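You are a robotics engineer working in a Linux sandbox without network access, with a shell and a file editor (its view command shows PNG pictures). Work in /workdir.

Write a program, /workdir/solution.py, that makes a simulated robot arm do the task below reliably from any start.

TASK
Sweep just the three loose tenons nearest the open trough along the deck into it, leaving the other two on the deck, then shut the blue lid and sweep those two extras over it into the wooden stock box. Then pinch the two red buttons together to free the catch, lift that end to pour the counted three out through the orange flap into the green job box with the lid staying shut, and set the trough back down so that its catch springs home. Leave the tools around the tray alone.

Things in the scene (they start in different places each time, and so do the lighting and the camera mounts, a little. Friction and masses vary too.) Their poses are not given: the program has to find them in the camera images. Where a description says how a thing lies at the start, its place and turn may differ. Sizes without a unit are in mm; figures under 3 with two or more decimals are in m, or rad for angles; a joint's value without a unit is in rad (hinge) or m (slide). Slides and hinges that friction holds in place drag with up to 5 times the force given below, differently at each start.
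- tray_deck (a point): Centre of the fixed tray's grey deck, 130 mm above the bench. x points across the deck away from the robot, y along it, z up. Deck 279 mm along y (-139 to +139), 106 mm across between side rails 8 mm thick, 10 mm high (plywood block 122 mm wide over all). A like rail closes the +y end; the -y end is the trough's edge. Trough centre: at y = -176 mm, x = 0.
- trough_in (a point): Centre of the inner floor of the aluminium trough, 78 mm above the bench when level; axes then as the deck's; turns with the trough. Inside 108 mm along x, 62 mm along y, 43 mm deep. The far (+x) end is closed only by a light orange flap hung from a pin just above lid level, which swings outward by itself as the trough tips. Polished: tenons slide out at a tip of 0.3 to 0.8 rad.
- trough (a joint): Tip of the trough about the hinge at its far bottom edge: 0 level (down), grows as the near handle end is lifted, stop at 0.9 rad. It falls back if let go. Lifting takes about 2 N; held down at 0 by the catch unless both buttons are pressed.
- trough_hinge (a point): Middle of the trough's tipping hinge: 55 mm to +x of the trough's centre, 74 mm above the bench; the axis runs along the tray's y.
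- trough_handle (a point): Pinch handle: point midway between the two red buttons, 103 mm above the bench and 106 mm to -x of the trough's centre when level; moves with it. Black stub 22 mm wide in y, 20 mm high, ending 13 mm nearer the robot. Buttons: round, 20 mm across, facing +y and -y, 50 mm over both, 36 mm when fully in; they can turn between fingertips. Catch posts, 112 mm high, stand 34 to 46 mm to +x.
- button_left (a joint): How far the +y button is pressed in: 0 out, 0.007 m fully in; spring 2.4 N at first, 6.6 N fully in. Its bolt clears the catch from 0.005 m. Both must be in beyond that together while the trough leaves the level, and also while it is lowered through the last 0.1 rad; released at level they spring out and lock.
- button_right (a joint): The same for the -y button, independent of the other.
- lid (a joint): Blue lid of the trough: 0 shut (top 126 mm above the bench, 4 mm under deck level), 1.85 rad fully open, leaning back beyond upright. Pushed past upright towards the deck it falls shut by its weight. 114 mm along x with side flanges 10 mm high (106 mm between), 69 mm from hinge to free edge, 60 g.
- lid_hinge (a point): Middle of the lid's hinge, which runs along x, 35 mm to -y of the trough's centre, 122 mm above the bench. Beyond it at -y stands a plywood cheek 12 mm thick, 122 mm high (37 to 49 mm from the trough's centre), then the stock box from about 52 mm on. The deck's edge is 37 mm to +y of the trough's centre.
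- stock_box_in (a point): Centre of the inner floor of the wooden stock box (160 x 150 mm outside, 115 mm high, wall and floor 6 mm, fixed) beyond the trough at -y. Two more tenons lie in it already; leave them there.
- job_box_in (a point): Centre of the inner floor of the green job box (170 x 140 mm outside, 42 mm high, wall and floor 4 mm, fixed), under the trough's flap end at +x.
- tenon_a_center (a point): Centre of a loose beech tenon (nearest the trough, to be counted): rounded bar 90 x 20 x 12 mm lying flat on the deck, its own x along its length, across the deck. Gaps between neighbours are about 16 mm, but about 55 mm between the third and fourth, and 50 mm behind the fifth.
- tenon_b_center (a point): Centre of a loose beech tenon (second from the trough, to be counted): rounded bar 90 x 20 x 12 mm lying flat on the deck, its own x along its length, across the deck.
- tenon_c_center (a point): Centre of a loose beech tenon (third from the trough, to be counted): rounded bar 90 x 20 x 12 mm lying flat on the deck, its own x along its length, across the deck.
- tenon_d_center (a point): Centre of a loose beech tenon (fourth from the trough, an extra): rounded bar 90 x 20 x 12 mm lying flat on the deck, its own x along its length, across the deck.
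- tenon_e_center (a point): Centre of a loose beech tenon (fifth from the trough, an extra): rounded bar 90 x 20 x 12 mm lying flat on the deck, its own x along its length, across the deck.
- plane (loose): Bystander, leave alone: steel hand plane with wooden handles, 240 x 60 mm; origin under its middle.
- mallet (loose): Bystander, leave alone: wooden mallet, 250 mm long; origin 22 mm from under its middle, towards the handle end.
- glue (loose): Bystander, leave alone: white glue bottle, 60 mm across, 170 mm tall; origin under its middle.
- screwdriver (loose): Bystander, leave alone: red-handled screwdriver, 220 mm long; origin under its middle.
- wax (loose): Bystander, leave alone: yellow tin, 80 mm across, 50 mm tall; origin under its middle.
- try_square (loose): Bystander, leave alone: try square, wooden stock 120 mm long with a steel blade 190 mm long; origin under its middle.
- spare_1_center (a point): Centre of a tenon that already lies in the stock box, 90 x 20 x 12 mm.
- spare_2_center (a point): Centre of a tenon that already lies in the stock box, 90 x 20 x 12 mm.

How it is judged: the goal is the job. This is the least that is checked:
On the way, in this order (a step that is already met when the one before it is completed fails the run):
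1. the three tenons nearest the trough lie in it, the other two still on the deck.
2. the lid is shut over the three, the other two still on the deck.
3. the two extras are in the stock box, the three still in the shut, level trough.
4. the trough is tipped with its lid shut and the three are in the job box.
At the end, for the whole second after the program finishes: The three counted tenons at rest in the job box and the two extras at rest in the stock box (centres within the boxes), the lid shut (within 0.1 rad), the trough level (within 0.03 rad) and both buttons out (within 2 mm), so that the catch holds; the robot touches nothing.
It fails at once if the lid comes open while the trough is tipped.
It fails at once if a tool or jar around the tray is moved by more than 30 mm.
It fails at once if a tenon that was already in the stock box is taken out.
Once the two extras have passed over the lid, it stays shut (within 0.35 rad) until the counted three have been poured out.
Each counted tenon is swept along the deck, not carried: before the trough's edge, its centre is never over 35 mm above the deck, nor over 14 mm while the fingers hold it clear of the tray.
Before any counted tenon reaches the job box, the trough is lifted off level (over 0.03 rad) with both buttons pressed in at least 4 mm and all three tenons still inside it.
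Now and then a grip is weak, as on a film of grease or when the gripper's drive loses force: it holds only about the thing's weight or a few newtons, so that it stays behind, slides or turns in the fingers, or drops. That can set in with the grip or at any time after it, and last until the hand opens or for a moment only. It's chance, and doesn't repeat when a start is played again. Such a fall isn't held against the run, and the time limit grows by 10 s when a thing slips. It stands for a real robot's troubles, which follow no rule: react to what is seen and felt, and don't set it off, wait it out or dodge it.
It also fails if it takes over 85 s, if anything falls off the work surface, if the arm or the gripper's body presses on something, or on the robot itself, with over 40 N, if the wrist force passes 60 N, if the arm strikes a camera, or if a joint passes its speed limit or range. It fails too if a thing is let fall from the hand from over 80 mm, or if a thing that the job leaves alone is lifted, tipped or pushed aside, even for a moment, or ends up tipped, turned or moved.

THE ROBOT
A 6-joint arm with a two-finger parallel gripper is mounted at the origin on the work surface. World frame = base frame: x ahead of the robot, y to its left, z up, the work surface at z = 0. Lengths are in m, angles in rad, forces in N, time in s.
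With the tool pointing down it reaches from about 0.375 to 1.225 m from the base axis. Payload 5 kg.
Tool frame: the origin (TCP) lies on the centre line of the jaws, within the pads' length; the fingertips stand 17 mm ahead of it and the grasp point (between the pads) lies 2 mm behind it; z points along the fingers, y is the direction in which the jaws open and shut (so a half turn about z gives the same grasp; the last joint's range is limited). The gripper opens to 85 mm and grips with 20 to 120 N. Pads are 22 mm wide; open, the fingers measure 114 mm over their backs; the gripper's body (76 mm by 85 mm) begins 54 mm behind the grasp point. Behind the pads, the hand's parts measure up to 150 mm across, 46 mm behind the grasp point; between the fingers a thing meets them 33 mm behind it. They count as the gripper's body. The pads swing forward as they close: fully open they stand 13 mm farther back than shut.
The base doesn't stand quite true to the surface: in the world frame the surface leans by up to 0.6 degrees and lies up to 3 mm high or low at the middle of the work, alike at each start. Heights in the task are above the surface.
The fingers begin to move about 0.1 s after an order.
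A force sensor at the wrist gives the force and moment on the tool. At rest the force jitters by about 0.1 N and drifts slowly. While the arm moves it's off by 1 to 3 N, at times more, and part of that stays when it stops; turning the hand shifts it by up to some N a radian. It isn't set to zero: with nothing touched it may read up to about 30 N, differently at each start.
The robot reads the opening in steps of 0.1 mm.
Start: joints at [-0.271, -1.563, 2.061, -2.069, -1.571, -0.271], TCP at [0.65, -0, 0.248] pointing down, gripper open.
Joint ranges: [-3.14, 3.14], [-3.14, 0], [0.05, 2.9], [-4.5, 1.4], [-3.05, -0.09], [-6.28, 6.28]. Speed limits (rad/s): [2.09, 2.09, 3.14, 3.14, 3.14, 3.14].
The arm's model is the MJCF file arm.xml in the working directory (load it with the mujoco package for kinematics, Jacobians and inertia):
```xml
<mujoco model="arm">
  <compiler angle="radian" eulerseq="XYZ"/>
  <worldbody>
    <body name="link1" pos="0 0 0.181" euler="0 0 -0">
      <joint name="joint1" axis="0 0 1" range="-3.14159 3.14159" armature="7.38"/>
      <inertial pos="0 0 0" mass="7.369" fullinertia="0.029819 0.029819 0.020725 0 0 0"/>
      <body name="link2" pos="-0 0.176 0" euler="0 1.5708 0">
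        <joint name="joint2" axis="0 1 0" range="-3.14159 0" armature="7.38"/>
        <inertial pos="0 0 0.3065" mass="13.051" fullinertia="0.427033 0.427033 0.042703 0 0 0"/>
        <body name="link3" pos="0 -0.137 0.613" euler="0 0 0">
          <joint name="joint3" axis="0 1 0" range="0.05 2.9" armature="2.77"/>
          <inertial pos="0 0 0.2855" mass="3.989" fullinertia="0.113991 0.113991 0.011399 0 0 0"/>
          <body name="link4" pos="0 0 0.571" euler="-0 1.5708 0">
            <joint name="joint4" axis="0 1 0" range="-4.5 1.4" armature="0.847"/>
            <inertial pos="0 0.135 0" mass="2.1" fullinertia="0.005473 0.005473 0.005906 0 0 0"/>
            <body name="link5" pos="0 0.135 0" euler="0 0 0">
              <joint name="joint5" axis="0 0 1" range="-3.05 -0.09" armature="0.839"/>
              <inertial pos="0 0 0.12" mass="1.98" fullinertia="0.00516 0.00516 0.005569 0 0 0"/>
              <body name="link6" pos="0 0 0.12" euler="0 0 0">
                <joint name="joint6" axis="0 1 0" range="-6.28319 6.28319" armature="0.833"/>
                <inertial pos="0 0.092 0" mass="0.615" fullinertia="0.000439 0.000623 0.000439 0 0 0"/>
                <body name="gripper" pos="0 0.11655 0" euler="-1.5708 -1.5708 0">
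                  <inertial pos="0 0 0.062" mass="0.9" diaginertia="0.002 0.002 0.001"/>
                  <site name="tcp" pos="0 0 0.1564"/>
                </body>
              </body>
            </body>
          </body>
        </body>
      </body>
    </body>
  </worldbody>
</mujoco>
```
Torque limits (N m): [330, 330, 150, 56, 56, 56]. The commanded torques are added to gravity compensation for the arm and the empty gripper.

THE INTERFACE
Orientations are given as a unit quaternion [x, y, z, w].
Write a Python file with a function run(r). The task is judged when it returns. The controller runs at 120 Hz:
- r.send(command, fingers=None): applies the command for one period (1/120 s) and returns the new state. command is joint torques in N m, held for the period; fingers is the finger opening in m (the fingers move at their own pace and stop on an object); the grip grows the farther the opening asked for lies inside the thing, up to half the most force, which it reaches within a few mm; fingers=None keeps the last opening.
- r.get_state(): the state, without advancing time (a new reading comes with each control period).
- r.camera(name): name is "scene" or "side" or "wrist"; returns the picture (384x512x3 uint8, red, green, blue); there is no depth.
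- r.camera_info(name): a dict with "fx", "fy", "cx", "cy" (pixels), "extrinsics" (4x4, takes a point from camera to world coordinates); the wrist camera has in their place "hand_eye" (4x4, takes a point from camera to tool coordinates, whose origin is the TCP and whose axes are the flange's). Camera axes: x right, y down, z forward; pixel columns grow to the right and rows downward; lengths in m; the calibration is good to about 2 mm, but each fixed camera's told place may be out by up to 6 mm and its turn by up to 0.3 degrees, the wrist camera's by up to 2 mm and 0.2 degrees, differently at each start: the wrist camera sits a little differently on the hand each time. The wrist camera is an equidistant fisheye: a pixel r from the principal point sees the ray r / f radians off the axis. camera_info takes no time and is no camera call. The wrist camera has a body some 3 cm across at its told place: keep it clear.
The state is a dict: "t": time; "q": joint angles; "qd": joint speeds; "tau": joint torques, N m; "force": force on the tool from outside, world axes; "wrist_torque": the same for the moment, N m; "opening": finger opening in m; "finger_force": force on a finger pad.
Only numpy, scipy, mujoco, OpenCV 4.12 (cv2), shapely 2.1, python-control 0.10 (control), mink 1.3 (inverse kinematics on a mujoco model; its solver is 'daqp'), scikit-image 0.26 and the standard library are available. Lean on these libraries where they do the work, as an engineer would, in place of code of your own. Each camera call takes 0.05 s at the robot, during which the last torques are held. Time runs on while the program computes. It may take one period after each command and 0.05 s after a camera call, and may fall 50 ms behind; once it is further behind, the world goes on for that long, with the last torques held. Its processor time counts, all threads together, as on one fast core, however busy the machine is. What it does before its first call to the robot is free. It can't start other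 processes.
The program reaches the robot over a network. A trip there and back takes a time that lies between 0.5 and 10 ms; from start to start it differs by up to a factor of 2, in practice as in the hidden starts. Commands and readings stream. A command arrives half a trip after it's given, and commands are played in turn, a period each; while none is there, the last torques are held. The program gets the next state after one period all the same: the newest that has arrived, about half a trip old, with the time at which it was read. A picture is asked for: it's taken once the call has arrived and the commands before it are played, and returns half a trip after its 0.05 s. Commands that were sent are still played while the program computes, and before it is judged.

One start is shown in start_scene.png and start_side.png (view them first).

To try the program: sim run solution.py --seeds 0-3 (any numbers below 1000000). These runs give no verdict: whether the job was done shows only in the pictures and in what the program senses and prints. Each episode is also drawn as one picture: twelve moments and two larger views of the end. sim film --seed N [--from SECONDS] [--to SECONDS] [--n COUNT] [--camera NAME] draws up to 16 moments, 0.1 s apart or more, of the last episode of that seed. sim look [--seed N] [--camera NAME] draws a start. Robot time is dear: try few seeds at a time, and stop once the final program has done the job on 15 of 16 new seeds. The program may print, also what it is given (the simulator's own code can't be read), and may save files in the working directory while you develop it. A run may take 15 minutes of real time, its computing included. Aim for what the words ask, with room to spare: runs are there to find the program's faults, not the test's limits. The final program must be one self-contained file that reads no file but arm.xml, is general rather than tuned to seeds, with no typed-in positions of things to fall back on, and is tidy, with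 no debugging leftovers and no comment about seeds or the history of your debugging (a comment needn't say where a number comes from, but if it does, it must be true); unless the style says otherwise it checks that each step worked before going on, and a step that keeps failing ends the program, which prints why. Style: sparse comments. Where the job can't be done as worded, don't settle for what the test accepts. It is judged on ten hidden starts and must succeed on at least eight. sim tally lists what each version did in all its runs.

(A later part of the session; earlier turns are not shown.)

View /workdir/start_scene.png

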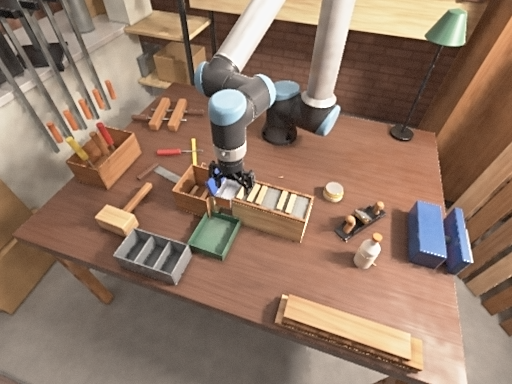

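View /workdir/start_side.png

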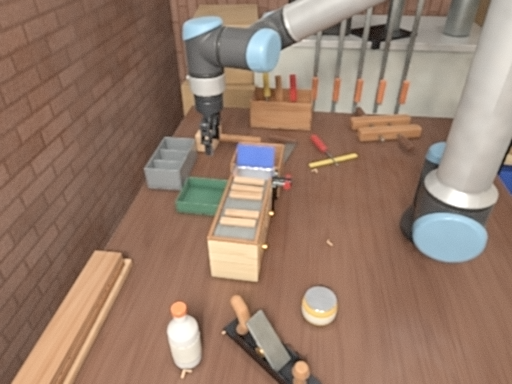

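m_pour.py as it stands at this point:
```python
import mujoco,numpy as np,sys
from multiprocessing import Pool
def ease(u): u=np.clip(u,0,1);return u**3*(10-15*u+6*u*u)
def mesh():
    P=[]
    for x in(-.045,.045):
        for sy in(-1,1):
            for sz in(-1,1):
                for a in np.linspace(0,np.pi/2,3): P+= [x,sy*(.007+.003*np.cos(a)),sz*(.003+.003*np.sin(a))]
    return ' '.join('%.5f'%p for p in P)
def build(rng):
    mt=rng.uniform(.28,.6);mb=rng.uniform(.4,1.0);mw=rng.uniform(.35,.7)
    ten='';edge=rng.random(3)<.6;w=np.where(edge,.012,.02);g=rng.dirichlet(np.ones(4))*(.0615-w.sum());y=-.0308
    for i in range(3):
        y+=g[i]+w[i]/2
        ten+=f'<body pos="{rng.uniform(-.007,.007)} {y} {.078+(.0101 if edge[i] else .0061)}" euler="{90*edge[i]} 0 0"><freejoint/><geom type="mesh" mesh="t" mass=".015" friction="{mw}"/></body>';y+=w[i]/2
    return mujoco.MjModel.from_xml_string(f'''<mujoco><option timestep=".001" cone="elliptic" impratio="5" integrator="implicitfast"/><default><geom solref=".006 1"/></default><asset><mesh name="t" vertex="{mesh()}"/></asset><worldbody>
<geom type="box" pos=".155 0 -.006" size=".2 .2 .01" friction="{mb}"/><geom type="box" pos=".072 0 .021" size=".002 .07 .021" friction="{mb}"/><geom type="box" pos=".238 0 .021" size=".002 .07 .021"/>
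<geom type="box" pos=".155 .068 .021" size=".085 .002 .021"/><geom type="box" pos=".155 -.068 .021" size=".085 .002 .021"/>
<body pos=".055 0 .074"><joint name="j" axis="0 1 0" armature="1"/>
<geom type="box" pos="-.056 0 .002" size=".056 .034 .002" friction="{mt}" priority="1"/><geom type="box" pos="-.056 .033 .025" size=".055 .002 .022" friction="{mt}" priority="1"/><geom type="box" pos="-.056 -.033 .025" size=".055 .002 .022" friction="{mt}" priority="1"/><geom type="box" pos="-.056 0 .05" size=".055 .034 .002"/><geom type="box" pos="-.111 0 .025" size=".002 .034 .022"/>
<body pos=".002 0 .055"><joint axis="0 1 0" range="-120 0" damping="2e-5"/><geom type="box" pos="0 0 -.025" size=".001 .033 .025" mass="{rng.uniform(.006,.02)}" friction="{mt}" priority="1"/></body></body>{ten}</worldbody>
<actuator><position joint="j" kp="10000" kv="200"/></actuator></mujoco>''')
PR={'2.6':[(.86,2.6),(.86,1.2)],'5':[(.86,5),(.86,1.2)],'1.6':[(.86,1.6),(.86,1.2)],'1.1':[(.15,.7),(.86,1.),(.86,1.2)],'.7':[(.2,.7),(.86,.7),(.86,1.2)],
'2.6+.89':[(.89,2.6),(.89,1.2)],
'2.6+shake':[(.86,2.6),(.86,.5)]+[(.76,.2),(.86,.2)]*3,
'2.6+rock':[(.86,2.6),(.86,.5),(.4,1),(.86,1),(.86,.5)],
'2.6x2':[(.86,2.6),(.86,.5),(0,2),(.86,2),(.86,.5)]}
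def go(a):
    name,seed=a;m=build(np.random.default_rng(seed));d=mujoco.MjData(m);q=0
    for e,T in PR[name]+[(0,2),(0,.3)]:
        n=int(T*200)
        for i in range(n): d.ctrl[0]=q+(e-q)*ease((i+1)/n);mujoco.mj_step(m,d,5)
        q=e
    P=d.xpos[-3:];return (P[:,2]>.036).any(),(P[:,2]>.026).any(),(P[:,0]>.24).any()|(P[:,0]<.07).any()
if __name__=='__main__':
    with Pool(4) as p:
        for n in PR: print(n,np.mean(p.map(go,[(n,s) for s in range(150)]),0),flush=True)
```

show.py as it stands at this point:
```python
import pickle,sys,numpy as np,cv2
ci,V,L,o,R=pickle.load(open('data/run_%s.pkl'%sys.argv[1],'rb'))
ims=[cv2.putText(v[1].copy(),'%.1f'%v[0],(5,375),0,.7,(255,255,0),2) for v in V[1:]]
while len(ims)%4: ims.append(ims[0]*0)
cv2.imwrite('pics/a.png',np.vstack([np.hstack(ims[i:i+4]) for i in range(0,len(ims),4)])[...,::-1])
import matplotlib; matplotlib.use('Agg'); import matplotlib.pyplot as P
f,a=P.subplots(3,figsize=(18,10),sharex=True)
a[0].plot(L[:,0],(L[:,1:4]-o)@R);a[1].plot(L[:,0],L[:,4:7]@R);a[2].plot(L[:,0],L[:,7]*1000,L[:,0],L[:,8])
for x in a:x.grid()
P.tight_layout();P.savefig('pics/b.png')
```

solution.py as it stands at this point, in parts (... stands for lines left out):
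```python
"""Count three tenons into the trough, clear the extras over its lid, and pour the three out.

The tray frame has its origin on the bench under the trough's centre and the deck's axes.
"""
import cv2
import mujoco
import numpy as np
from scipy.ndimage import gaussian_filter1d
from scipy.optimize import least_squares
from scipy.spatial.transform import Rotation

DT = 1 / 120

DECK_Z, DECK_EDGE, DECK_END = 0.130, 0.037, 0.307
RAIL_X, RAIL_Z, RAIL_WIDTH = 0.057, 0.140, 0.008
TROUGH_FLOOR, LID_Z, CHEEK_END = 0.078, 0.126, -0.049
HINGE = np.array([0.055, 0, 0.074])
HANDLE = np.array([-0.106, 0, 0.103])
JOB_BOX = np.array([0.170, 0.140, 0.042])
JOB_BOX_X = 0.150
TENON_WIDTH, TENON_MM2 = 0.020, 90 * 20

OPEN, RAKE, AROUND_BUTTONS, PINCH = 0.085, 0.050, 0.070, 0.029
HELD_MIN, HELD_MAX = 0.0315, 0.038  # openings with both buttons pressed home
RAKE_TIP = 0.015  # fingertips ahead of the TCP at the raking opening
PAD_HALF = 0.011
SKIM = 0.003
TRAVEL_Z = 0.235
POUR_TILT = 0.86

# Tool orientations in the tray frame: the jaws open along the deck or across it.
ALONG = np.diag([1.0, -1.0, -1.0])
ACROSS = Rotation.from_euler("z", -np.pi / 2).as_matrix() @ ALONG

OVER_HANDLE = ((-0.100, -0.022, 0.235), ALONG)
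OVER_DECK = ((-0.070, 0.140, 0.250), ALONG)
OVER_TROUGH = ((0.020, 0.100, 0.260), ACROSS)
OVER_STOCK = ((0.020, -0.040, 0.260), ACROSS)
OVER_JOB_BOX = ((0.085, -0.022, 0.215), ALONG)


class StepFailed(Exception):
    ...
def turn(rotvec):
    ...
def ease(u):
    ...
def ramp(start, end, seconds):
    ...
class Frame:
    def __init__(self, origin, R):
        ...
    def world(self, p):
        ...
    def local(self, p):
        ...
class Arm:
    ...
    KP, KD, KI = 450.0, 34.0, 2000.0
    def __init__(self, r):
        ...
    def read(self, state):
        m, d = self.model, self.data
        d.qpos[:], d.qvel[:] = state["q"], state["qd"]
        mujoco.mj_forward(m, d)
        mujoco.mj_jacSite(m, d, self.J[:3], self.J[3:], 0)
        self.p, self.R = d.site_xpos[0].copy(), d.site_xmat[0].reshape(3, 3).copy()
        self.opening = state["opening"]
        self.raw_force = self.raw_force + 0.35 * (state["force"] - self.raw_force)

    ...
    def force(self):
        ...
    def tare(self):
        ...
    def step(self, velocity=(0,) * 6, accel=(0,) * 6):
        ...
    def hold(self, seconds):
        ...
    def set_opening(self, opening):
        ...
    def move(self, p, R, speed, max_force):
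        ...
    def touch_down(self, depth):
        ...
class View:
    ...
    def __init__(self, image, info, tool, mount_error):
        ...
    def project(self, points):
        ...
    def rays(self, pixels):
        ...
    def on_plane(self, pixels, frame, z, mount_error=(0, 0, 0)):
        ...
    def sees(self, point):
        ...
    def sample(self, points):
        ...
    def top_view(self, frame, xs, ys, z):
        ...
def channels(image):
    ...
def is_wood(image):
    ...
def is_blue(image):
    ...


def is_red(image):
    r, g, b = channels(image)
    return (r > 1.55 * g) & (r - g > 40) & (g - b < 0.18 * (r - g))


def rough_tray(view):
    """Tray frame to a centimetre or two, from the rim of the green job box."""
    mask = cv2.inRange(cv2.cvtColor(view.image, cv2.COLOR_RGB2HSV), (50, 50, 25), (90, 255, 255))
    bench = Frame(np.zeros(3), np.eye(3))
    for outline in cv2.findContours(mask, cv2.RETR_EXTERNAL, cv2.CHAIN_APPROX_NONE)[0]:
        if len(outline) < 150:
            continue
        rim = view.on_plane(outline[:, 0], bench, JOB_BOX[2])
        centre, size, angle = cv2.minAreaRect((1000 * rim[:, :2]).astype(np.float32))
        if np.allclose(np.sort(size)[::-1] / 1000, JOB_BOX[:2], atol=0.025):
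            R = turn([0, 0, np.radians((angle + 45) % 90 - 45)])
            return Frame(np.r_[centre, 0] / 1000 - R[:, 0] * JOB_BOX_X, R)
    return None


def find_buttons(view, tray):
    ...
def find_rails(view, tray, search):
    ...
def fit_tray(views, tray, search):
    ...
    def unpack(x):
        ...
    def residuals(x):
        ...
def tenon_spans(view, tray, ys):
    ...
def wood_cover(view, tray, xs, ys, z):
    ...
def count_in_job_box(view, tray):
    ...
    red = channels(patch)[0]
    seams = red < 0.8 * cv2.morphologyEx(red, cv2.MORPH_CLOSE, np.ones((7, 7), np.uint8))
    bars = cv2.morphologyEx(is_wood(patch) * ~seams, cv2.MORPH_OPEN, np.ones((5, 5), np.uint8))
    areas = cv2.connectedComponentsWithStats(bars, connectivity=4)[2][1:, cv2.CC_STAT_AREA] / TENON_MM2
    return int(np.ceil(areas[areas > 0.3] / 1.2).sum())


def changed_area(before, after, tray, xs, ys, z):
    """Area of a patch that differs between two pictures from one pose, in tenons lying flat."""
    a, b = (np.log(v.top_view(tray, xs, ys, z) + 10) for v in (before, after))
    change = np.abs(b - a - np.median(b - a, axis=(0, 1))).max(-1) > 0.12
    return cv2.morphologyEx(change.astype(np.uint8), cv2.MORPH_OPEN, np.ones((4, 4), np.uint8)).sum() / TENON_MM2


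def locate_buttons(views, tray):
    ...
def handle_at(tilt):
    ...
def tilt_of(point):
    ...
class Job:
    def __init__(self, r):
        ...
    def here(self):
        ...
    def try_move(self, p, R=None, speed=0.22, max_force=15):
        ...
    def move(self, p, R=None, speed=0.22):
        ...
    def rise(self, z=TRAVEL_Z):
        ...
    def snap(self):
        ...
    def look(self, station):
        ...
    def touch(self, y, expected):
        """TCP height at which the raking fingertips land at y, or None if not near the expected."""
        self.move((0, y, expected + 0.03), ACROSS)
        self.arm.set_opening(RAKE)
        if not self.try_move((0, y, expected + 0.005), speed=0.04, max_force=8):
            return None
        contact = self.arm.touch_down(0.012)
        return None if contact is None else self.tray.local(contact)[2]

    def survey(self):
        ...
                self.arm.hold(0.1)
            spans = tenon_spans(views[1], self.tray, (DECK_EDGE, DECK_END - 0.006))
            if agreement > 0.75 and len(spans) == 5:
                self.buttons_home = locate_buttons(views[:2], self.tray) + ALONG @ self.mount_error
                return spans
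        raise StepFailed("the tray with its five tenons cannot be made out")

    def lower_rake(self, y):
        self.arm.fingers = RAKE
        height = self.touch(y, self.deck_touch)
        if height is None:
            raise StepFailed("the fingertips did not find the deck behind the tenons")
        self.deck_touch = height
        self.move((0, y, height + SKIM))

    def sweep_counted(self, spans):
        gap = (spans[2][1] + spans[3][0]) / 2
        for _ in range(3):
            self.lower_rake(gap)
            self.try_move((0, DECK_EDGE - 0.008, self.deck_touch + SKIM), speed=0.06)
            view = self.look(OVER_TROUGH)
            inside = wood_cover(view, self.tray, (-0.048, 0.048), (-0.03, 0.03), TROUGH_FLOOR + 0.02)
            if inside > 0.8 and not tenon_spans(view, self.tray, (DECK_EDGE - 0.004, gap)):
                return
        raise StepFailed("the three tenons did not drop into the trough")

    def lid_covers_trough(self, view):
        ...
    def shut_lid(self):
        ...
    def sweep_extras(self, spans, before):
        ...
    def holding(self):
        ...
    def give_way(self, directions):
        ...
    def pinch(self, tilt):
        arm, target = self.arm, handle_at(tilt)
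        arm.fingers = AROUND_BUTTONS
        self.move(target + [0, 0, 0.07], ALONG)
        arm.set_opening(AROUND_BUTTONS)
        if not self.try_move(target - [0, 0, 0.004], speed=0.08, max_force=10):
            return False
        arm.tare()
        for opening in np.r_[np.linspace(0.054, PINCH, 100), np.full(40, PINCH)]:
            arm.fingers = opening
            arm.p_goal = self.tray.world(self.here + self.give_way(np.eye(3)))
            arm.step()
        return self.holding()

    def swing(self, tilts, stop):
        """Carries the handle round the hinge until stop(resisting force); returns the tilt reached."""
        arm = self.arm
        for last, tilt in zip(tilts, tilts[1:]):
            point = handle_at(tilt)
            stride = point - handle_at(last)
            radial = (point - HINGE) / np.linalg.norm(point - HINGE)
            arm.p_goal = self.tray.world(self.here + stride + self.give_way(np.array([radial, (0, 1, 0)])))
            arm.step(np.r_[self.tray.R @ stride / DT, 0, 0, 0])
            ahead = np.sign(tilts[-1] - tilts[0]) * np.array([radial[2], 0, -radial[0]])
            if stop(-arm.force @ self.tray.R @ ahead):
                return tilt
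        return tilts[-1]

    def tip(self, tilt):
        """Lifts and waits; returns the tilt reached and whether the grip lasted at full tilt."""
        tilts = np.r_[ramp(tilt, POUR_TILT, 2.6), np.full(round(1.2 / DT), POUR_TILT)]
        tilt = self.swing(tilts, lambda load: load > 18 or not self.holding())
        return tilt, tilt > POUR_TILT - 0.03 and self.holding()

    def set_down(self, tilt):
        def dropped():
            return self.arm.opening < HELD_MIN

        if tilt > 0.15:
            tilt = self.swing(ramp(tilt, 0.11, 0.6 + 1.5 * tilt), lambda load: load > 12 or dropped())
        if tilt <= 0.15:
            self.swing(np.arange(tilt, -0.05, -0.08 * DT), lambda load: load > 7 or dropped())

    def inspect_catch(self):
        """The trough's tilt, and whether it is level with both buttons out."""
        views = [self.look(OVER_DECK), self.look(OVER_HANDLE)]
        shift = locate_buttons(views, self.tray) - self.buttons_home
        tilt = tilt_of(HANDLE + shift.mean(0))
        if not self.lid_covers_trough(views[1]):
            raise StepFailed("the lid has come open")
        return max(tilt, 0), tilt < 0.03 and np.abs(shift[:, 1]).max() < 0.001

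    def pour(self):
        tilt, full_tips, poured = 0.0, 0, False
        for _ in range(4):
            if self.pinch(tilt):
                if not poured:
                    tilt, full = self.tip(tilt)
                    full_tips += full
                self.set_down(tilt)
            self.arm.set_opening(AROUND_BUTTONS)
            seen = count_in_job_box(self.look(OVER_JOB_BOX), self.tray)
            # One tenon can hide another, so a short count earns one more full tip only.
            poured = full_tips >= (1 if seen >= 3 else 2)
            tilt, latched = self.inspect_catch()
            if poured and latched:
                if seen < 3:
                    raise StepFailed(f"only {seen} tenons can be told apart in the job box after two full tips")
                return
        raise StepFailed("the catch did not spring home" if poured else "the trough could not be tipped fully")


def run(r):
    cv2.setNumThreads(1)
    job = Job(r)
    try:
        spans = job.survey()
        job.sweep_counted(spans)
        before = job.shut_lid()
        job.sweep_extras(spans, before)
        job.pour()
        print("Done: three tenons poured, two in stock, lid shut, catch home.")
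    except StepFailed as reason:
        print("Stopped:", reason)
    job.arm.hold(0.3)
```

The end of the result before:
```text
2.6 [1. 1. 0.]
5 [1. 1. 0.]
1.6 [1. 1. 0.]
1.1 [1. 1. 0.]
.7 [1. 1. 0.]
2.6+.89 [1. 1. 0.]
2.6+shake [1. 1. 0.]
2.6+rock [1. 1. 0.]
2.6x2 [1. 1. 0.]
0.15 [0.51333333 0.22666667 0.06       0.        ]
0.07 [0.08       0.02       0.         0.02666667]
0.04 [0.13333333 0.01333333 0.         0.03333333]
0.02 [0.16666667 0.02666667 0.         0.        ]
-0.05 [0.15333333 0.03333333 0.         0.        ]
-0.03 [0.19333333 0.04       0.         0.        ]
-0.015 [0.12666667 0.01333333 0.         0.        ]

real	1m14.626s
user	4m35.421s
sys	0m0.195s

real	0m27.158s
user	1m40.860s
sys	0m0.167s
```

```bash
cd /workdir; python - <<'E'
from m_pour import *
np.set_printoptions(precision=3,suppress=True,linewidth=200)
for s in range(3):
  m=build(np.random.default_rng(s));d=mujoco.MjData(m);print(m.geom_friction[[0,5,-1],0])
  for i in range(700):
    d.ctrl[0]=.86*ease(i/520);mujoco.mj_step(m,d,5)
    if i%40==0 and 240<i<520: print(d.qpos[:2],d.xpos[-3:].ravel())
E
sim film --seed 4 --from 30.9 --to 32.0 --n 12 --camera side;  sim film --seed 2 --from 30.9 --to 32.0 --n 12 --camera scene
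```

```text
[0.562 0.484 0.364]
[ 0.481 -0.475] [ 0.017 -0.024  0.11   0.005 -0.007  0.111  0.015  0.015  0.106]
[ 0.6   -0.596] [ 0.036 -0.024  0.104  0.024 -0.007  0.107  0.034  0.015  0.101]
[ 0.703 -0.828] [ 0.093 -0.024  0.045  0.092 -0.007  0.046  0.088  0.015  0.044]
[ 0.782 -0.793] [ 0.092 -0.024  0.046  0.087 -0.007  0.038  0.088  0.015  0.044]
[ 0.832 -0.823] [ 0.092 -0.024  0.046  0.087 -0.007  0.038  0.088  0.015  0.044]
[ 0.856 -0.864] [ 0.092 -0.024  0.046  0.087 -0.007  0.038  0.088  0.015  0.044]
[0.97  0.444 0.4  ]
[ 0.481 -0.48 ] [ 0.015 -0.01   0.106  0.014  0.009  0.111  0.012  0.025  0.112]
[ 0.6   -0.601] [ 0.044 -0.01   0.094  0.044  0.009  0.099  0.041  0.025  0.1  ]
[ 0.703 -0.778] [ 0.092 -0.01   0.043  0.093  0.009  0.047  0.093  0.025  0.046]
[ 0.782 -0.775] [ 0.086 -0.01   0.039  0.091  0.009  0.047  0.091  0.025  0.045]
[ 0.832 -0.833] [ 0.086 -0.01   0.039  0.091  0.009  0.047  0.091  0.025  0.045]
[ 0.856 -0.865] [ 0.086 -0.01   0.039  0.091  0.009  0.047  0.091  0.025  0.045]
[0.579 0.364 0.635]
[ 0.481 -0.479] [ 0.023 -0.023  0.107  0.016 -0.006  0.106  0.019  0.017  0.104]
[ 0.6   -0.957] [ 0.068 -0.023  0.082  0.076 -0.006  0.071  0.079  0.017  0.068]
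[ 0.703 -0.652] [ 0.088 -0.023  0.042  0.09  -0.006  0.037  0.091  0.017  0.036]
[ 0.782 -0.833] [ 0.088 -0.023  0.042  0.09  -0.006  0.037  0.091  0.017  0.036]
[ 0.832 -0.791] [ 0.088 -0.023  0.042  0.09  -0.006  0.037  0.091  0.017  0.036]
[ 0.856 -0.892] [ 0.088 -0.023  0.042  0.09  -0.006  0.037  0.091  0.017  0.036]
picture: /workdir/pics/part_1_4.png
picture: /workdir/pics/part_2_2.png
```

```bash
cd /workdir; sed -i 's/mt=rng.uniform(.28,.6);mb=rng.uniform(.4,1.0);mw=rng.uniform(.35,.7)/mt=rng.uniform(.2,.5);mb=rng.uniform(.2,.55);mw=mb/; s/rng.uniform(.006,.02)/rng.uniform(.002,.01)/' m_pour.py
cat > m2.py <<'E'
from m_pour import *
if __name__=='__main__':
    np.set_printoptions(precision=2,suppress=True,linewidth=200)
    N=200;F=np.array([build(np.random.default_rng(s)).geom_friction[[0,5],0] for s in range(N)])
    with Pool(4) as p:
        for n in PR:
            r=np.array(p.map(go,[(n,s) for s in range(N)]))
            print('%10s'%n,r.mean(0),'by mb',np.array([r[(F[:,0]>a)&(F[:,0]<a+.07),1].mean() for a in np.arange(.2,.5,.07)]),'by mt',np.array([r[(F[:,1]>a)&(F[:,1]<a+.1),1].mean() for a in (.2,.3,.4)]),flush=True)
E
python m2.py
```

View /workdir/pics/part_1_4.png

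```text
       2.6 [0.62 0.78 0.  ] by mb [0.08 0.7  1.   1.   1.  ] by mt [0.71 0.8  0.81]
         5 [0.73 0.83 0.  ] by mb [0.16 0.94 1.   1.   1.  ] by mt [0.8  0.88 0.82]
       1.6 [0.59 0.73 0.  ] by mb [0.   0.52 1.   1.   1.  ] by mt [0.64 0.78 0.76]
       1.1 [0.61 0.76 0.  ] by mb [0.05 0.58 1.   1.   1.  ] by mt [0.64 0.81 0.79]
        .7 [0.67 0.79 0.  ] by mb [0.14 0.7  1.   1.   1.  ] by mt [0.68 0.84 0.82]
   2.6+.89 [0.64 0.78 0.  ] by mb [0.08 0.67 1.   1.   1.  ] by mt [0.71 0.8  0.8 ]
 2.6+shake [0.62 0.78 0.  ] by mb [0.08 0.7  1.   1.   1.  ] by mt [0.71 0.8  0.81]
  2.6+rock [0.62 0.78 0.  ] by mb [0.08 0.7  1.   1.   1.  ] by mt [0.71 0.8  0.81]
     2.6x2 [0.61 0.78 0.  ] by mb [0.08 0.7  1.   1.   1.  ] by mt [0.71 0.8  0.81]
```

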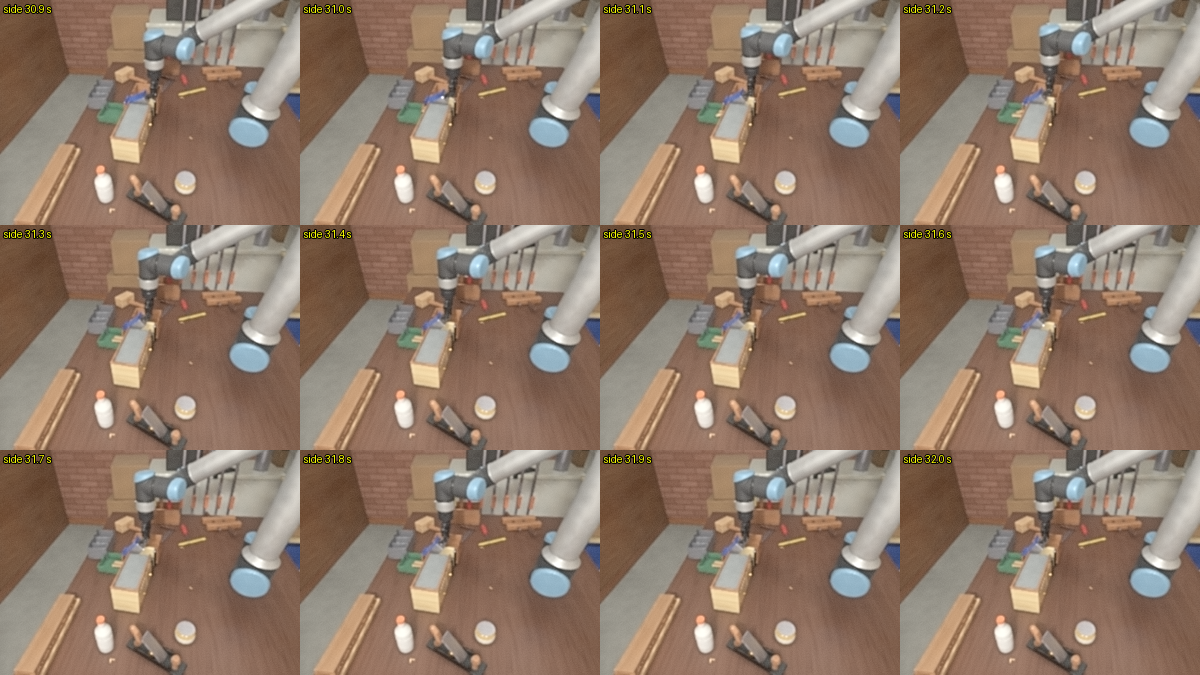

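```bash
cd /workdir; sed -i 's/mb=rng.uniform(.2,.55)/mb=rng.uniform(.22,.38)/' m_pour.py
python - <<'E'
s=open('m_pour.py').read()
s=s.replace("def go(a):","PR={'2.6':[(.86,2.6),(.86,.6)],'1.6':[(.86,1.6),(.86,.6)]}\nfor A in (.55,.62,.68,.75):\n  for T in (.55,.8,1.2): PR[f'{A}/{T}']=[(.15,.7),(A,T),(A,.6),(.86,.6),(.86,.5)]\ndef go(a):").replace("[(0,2),(0,.3)]","[(0,1)]")
open('m_pour.py','w').write(s)
E
sed -i 's/a+.07),1\].mean() for a in np.arange(.2,.5,.07)/a+.04),1].mean() for a in np.arange(.22,.37,.04)/' m2.py; python m2.py
```

```text
       2.6 [0.41 0.69 0.  ] by mb [0.09 0.55 0.97 1.  ] by mt [0.54 0.73 0.78]
       1.6 [0.37 0.58 0.  ] by mb [0.02 0.37 0.77 0.98] by mt [0.27 0.66 0.74]
 0.55/0.55 [0.37 0.59 0.  ] by mb [0.13 0.37 0.72 0.98] by mt [0.25 0.61 0.81]
  0.55/0.8 [0.39 0.63 0.  ] by mb [0.09 0.5  0.8  0.98] by mt [0.3  0.72 0.79]
  0.55/1.2 [0.46 0.73 0.  ] by mb [0.13 0.74 0.95 1.  ] by mt [0.57 0.78 0.81]
 0.62/0.55 [0.25 0.54 0.  ] by mb [0.02 0.34 0.68 0.95] by mt [0.21 0.56 0.75]
  0.62/0.8 [0.28 0.55 0.  ] by mb [0.   0.34 0.72 0.96] by mt [0.23 0.61 0.72]
  0.62/1.2 [0.36 0.63 0.  ] by mb [0.   0.47 0.87 1.  ] by mt [0.39 0.7  0.74]
 0.68/0.55 [0.24 0.54 0.  ] by mb [0.   0.39 0.67 0.93] by mt [0.23 0.56 0.72]
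  0.68/0.8 [0.32 0.55 0.  ] by mb [0.   0.29 0.72 1.  ] by mt [0.29 0.59 0.7 ]
  0.68/1.2 [0.33 0.62 0.  ] by mb [0.04 0.45 0.82 1.  ] by mt [0.34 0.7  0.75]
 0.75/0.55 [0.4  0.57 0.  ] by mb [0.   0.39 0.75 0.98] by mt [0.3  0.61 0.74]
  0.75/0.8 [0.3  0.57 0.  ] by mb [0.04 0.37 0.75 0.96] by mt [0.25 0.62 0.76]
  0.75/1.2 [0.34 0.61 0.  ] by mb [0.04 0.39 0.83 1.  ] by mt [0.36 0.66 0.76]
```

```bash
cd /workdir; cat > e3.py <<'E'
exec(open('ed.py').read())
rep("POUR_TILT = 0.86\n","CATCH_TILT, SLIDE_TILT, FULL_TILT = 0.11, 0.66, 0.86\nLAST_EXTRA_TIP = 67  # seconds; a tip begun later would overrun the time limit\n")
rep('''ACROSS = Rotation.from_euler("z", -np.pi / 2).as_matrix() @ ALONG
''','''ACROSS = Rotation.from_euler("z", -np.pi / 2).as_matrix() @ ALONG
UNDER_FLAP = Rotation.from_euler("y", 0.45).as_matrix() @ ALONG
''')
rep("        self.opening = state[\"opening\"]","        self.time, self.opening = state[\"t\"], state[\"opening\"]")
rep("def rough_tray(",'''def is_green(image):
    return cv2.inRange(cv2.cvtColor(image.astype(np.uint8), cv2.COLOR_RGB2HSV), (50, 50, 20), (90, 255, 255))


def rough_tray(''')
rep("    mask = cv2.inRange(cv2.cvtColor(view.image, cv2.COLOR_RGB2HSV), (50, 50, 25), (90, 255, 255))\n","")
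rep("    bench = Frame(np.zeros(3), np.eye(3))\n    for outline in cv2.findContours(mask,","    bench = Frame(np.zeros(3), np.eye(3))\n    for outline in cv2.findContours(is_green(view.image),")
rep("def changed_area(",'''def propped_span(view, tray):
    """Extent in y of the tenons that lean over the job box's near rim, or None."""
    rim, ys = JOB_BOX_X - JOB_BOX[0] / 2, (-0.042, 0.05)
    hidden = ~is_green(view.top_view(tray, (rim - 0.005, rim + 0.015), ys, JOB_BOX[2])).any(0)
    columns = np.flatnonzero(binary_opening(hidden, np.ones(9)))
    return ys[0] + 0.001 * columns[[0, -1]] if len(columns) else None


def changed_area(''')
rep("JOB_BOX_X = 0.150","JOB_BOX_X = 0.155")
rep("import gaussian_filter1d","import binary_opening, gaussian_filter1d")
rep("speed=0.04, max_force=8)","speed=0.04, max_force=12)")
rep("speed=0.08, max_force=10)","speed=0.08, max_force=12)")
between("    def lower_rake(","    def sweep_counted(",'''    def lower_rake(self, y):
        self.arm.fingers = RAKE
        for _ in range(2):
            height = self.touch(y, self.deck_touch)
            if height is not None:
                self.deck_touch = height
                self.move((0, y, height + SKIM))
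                return
        raise StepFailed("the fingertips did not find the deck behind the tenons")

''')
rep("            if stop(-arm.force @ self.tray.R @ ahead):","            if stop(-arm.force @ self.tray.R @ ahead) or np.linalg.norm(arm.force) > 45:")
between("    def tip(","    def inspect_catch(",'''    def tip(self, tilt):
        """Returns the tilt reached and whether the grip lasted at full tilt."""
        # A brisk lift to a moderate slope sends the tenons out fast and flat, so they clear the flap.
        tilts = np.r_[ramp(tilt, CATCH_TILT, 0.7),
                      ramp(CATCH_TILT, SLIDE_TILT, 0.85), ramp(SLIDE_TILT, SLIDE_TILT, 0.4),
                      ramp(SLIDE_TILT, FULL_TILT, 0.7), ramp(FULL_TILT, FULL_TILT, 1.0)]
        tilt = self.swing(tilts, lambda load: load > 22 or not self.holding())
        return tilt, tilt > FULL_TILT - 0.03 and self.holding()

    def set_down(self, tilt):
        def dropped():
            return self.arm.opening < HELD_MIN

        if tilt > CATCH_TILT:
            tilt = self.swing(ramp(tilt, CATCH_TILT, 0.6 + 1.3 * tilt), lambda load: load > 15 or dropped())
        self.swing(np.arange(tilt, -0.05, -0.08 * DT), lambda load: load > 8 or dropped())

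    def draw_into_box(self, span):
        """Takes hold of tenons propped under the flap and slides them on into the job box."""
        arm, approach = self.arm, UNDER_FLAP[:, 2]
        grip = np.array([JOB_BOX_X - JOB_BOX[0] / 2 + 0.029, span.mean(), JOB_BOX[2] + 0.004])
        around = min(np.ptp(span) + 0.016, OPEN)
        self.move(grip - 0.12 * approach, UNDER_FLAP)
        arm.set_opening(around)
        if self.try_move(grip, speed=0.08, max_force=12):
            for opening in np.linspace(around, 0.008, 120):
                arm.fingers = max(opening, arm.opening - 0.008)
                arm.p_goal = self.tray.world(self.here + self.give_way(np.eye(3)))
                arm.step()
            self.try_move(self.here + [0.045, 0, 0.004], speed=0.06, max_force=20)
            arm.set_opening(around)
        self.move(self.here - 0.12 * approach)

''')
rep(".max() < 0.001",".max() < 0.0015")
between("    def pour(","def run(",'''    def pour(self):
        tilt, full_tips, poured = 0.0, 0, False
        for _ in range(5):
            if self.pinch(tilt):
                if not poured:
                    tilt, full = self.tip(tilt)
                    full_tips += full
                self.set_down(tilt)
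            if not self.holding():
                print("The grip on the buttons did not hold.")
            self.arm.set_opening(AROUND_BUTTONS)
            view = self.look(OVER_JOB_BOX)
            seen, propped = count_in_job_box(view, self.tray), propped_span(view, self.tray)
            if propped is not None:
                print("A tenon is propped under the flap; drawing it into the box.")
                self.draw_into_box(propped)
            tilt, latched = self.inspect_catch()
            # One tenon can hide another, so a short count earns one extra tip only.
            tips_wanted = 2 if seen < 3 and self.arm.time < LAST_EXTRA_TIP else 1
            poured = propped is None and full_tips >= tips_wanted
            if poured and latched:
                if seen < 3:
                    raise StepFailed(f"only {seen} tenons can be told apart in the job box")
                return
        raise StepFailed("the catch did not spring home" if poured else "the three tenons could not be poured out")


''')
open('solution.py','w').write(s)
E
python e3.py; python - <<'E'
from solution import *
import pickle
for k in '36439 10713 2718 33228 82415'.split():
    ci,V,L,o,R=pickle.load(open('data/run_%s.pkl'%k,'rb'))
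    v=V[-3];print(propped_span(View(v[1],ci,Frame(v[2],v[3]),v[4]),Frame(o,R)))
E
# test variant: a deliberately slow first tip, to provoke propped tenons
cat solution.py hooks.py | sed 's/ramp(CATCH_TILT, SLIDE_TILT, 0.85)/ramp(CATCH_TILT, SLIDE_TILT, 3.5 if self.arm.time<35 else .85)/' > dbg.py; sim run dbg.py --seeds 4; python show.py 82415
```

View /workdir/pics/a.png

View /workdir/pics/b.png

```text
None
None
None
None
[0.017 0.037]
seed 4: stopped at 85.00 s: out of time (85.0 s)
  peaks (forces smoothed over 0.04 s; joint_speed as a share of its limit): {'wrist_N': 16.38, 'joint_speed': 0.6}
  printed:
    key 82415
    4.00 fit_tray (array([ 0.5771, -0.0403, -0.0018]), array([-5.3644,  0.2976, -0.1   ]), array([-0., -0.,  0.]), np.float64(0.92))
    4.10 fit_tray (array([ 0.577 , -0.0404, -0.0018]), array([-5.3595,  0.3582, -0.082 ]), array([-0., -0.,  0.]), np.float64(0.92))
    4.20 tenon_spans [0.051 0.078 0.086 0.11  0.123 0.148 0.201 0.225 0.238 0.261]
    4.20 locate_buttons [-0.1036 -0.0167  0.112  -0.1063  0.0201  0.1034]
    6.02 touch 0.1466869898011906
    9.95 wood_cover 2.392777777777778
    9.95 tenon_spans []
    13.45 lid_covers_trough True
    15.50 touch 0.14141160521650278
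    18.35 touch 0.147446977251303
    24.76 changed_area 2.7133333333333334
    24.76 changed_area 0.0
    26.47 tenon_spans []
    26.47 lid_covers_trough True
    29.52 pinch True
    35.81 swing 0.86
    37.52 swing 0.10999999999999999
    38.88 swing 0.0006666666666673149
    40.98 count_in_job_box 3
    A tenon is propped under the flap; drawing it into the box.
    49.21 locate_buttons [-0.1037 -0.0171  0.1114 -0.1061  0.0202  0.1037]
    49.21 lid_covers_trough True
    49.21 inspect_catch (0, np.True_)
    51.97 pinch True
    55.61 swing 0.86
    57.32 swing 0.10999999999999999
    58.70 swing -0.0006666666666660104
    60.80 count_in_job_box 2
    A tenon is propped under the flap; drawing it into the box.
    69.07 locate_buttons [-0.1035 -0.017   0.1117 -0.1064  0.02    0.1031]
    69.07 lid_covers_trough True
    69.07 inspect_catch (0, np.True_)
    71.83 pinch True
    75.47 swing 0.86
    77.17 swing 0.10999999999999999
    78.56 swing -0.0006666666666660104
    80.66 count_in_job_box 2
    A tenon is propped under the flap; drawing it into the box.
seed 4 drawn, picture: /workdir/pics/film_17_4.png
1 run
```

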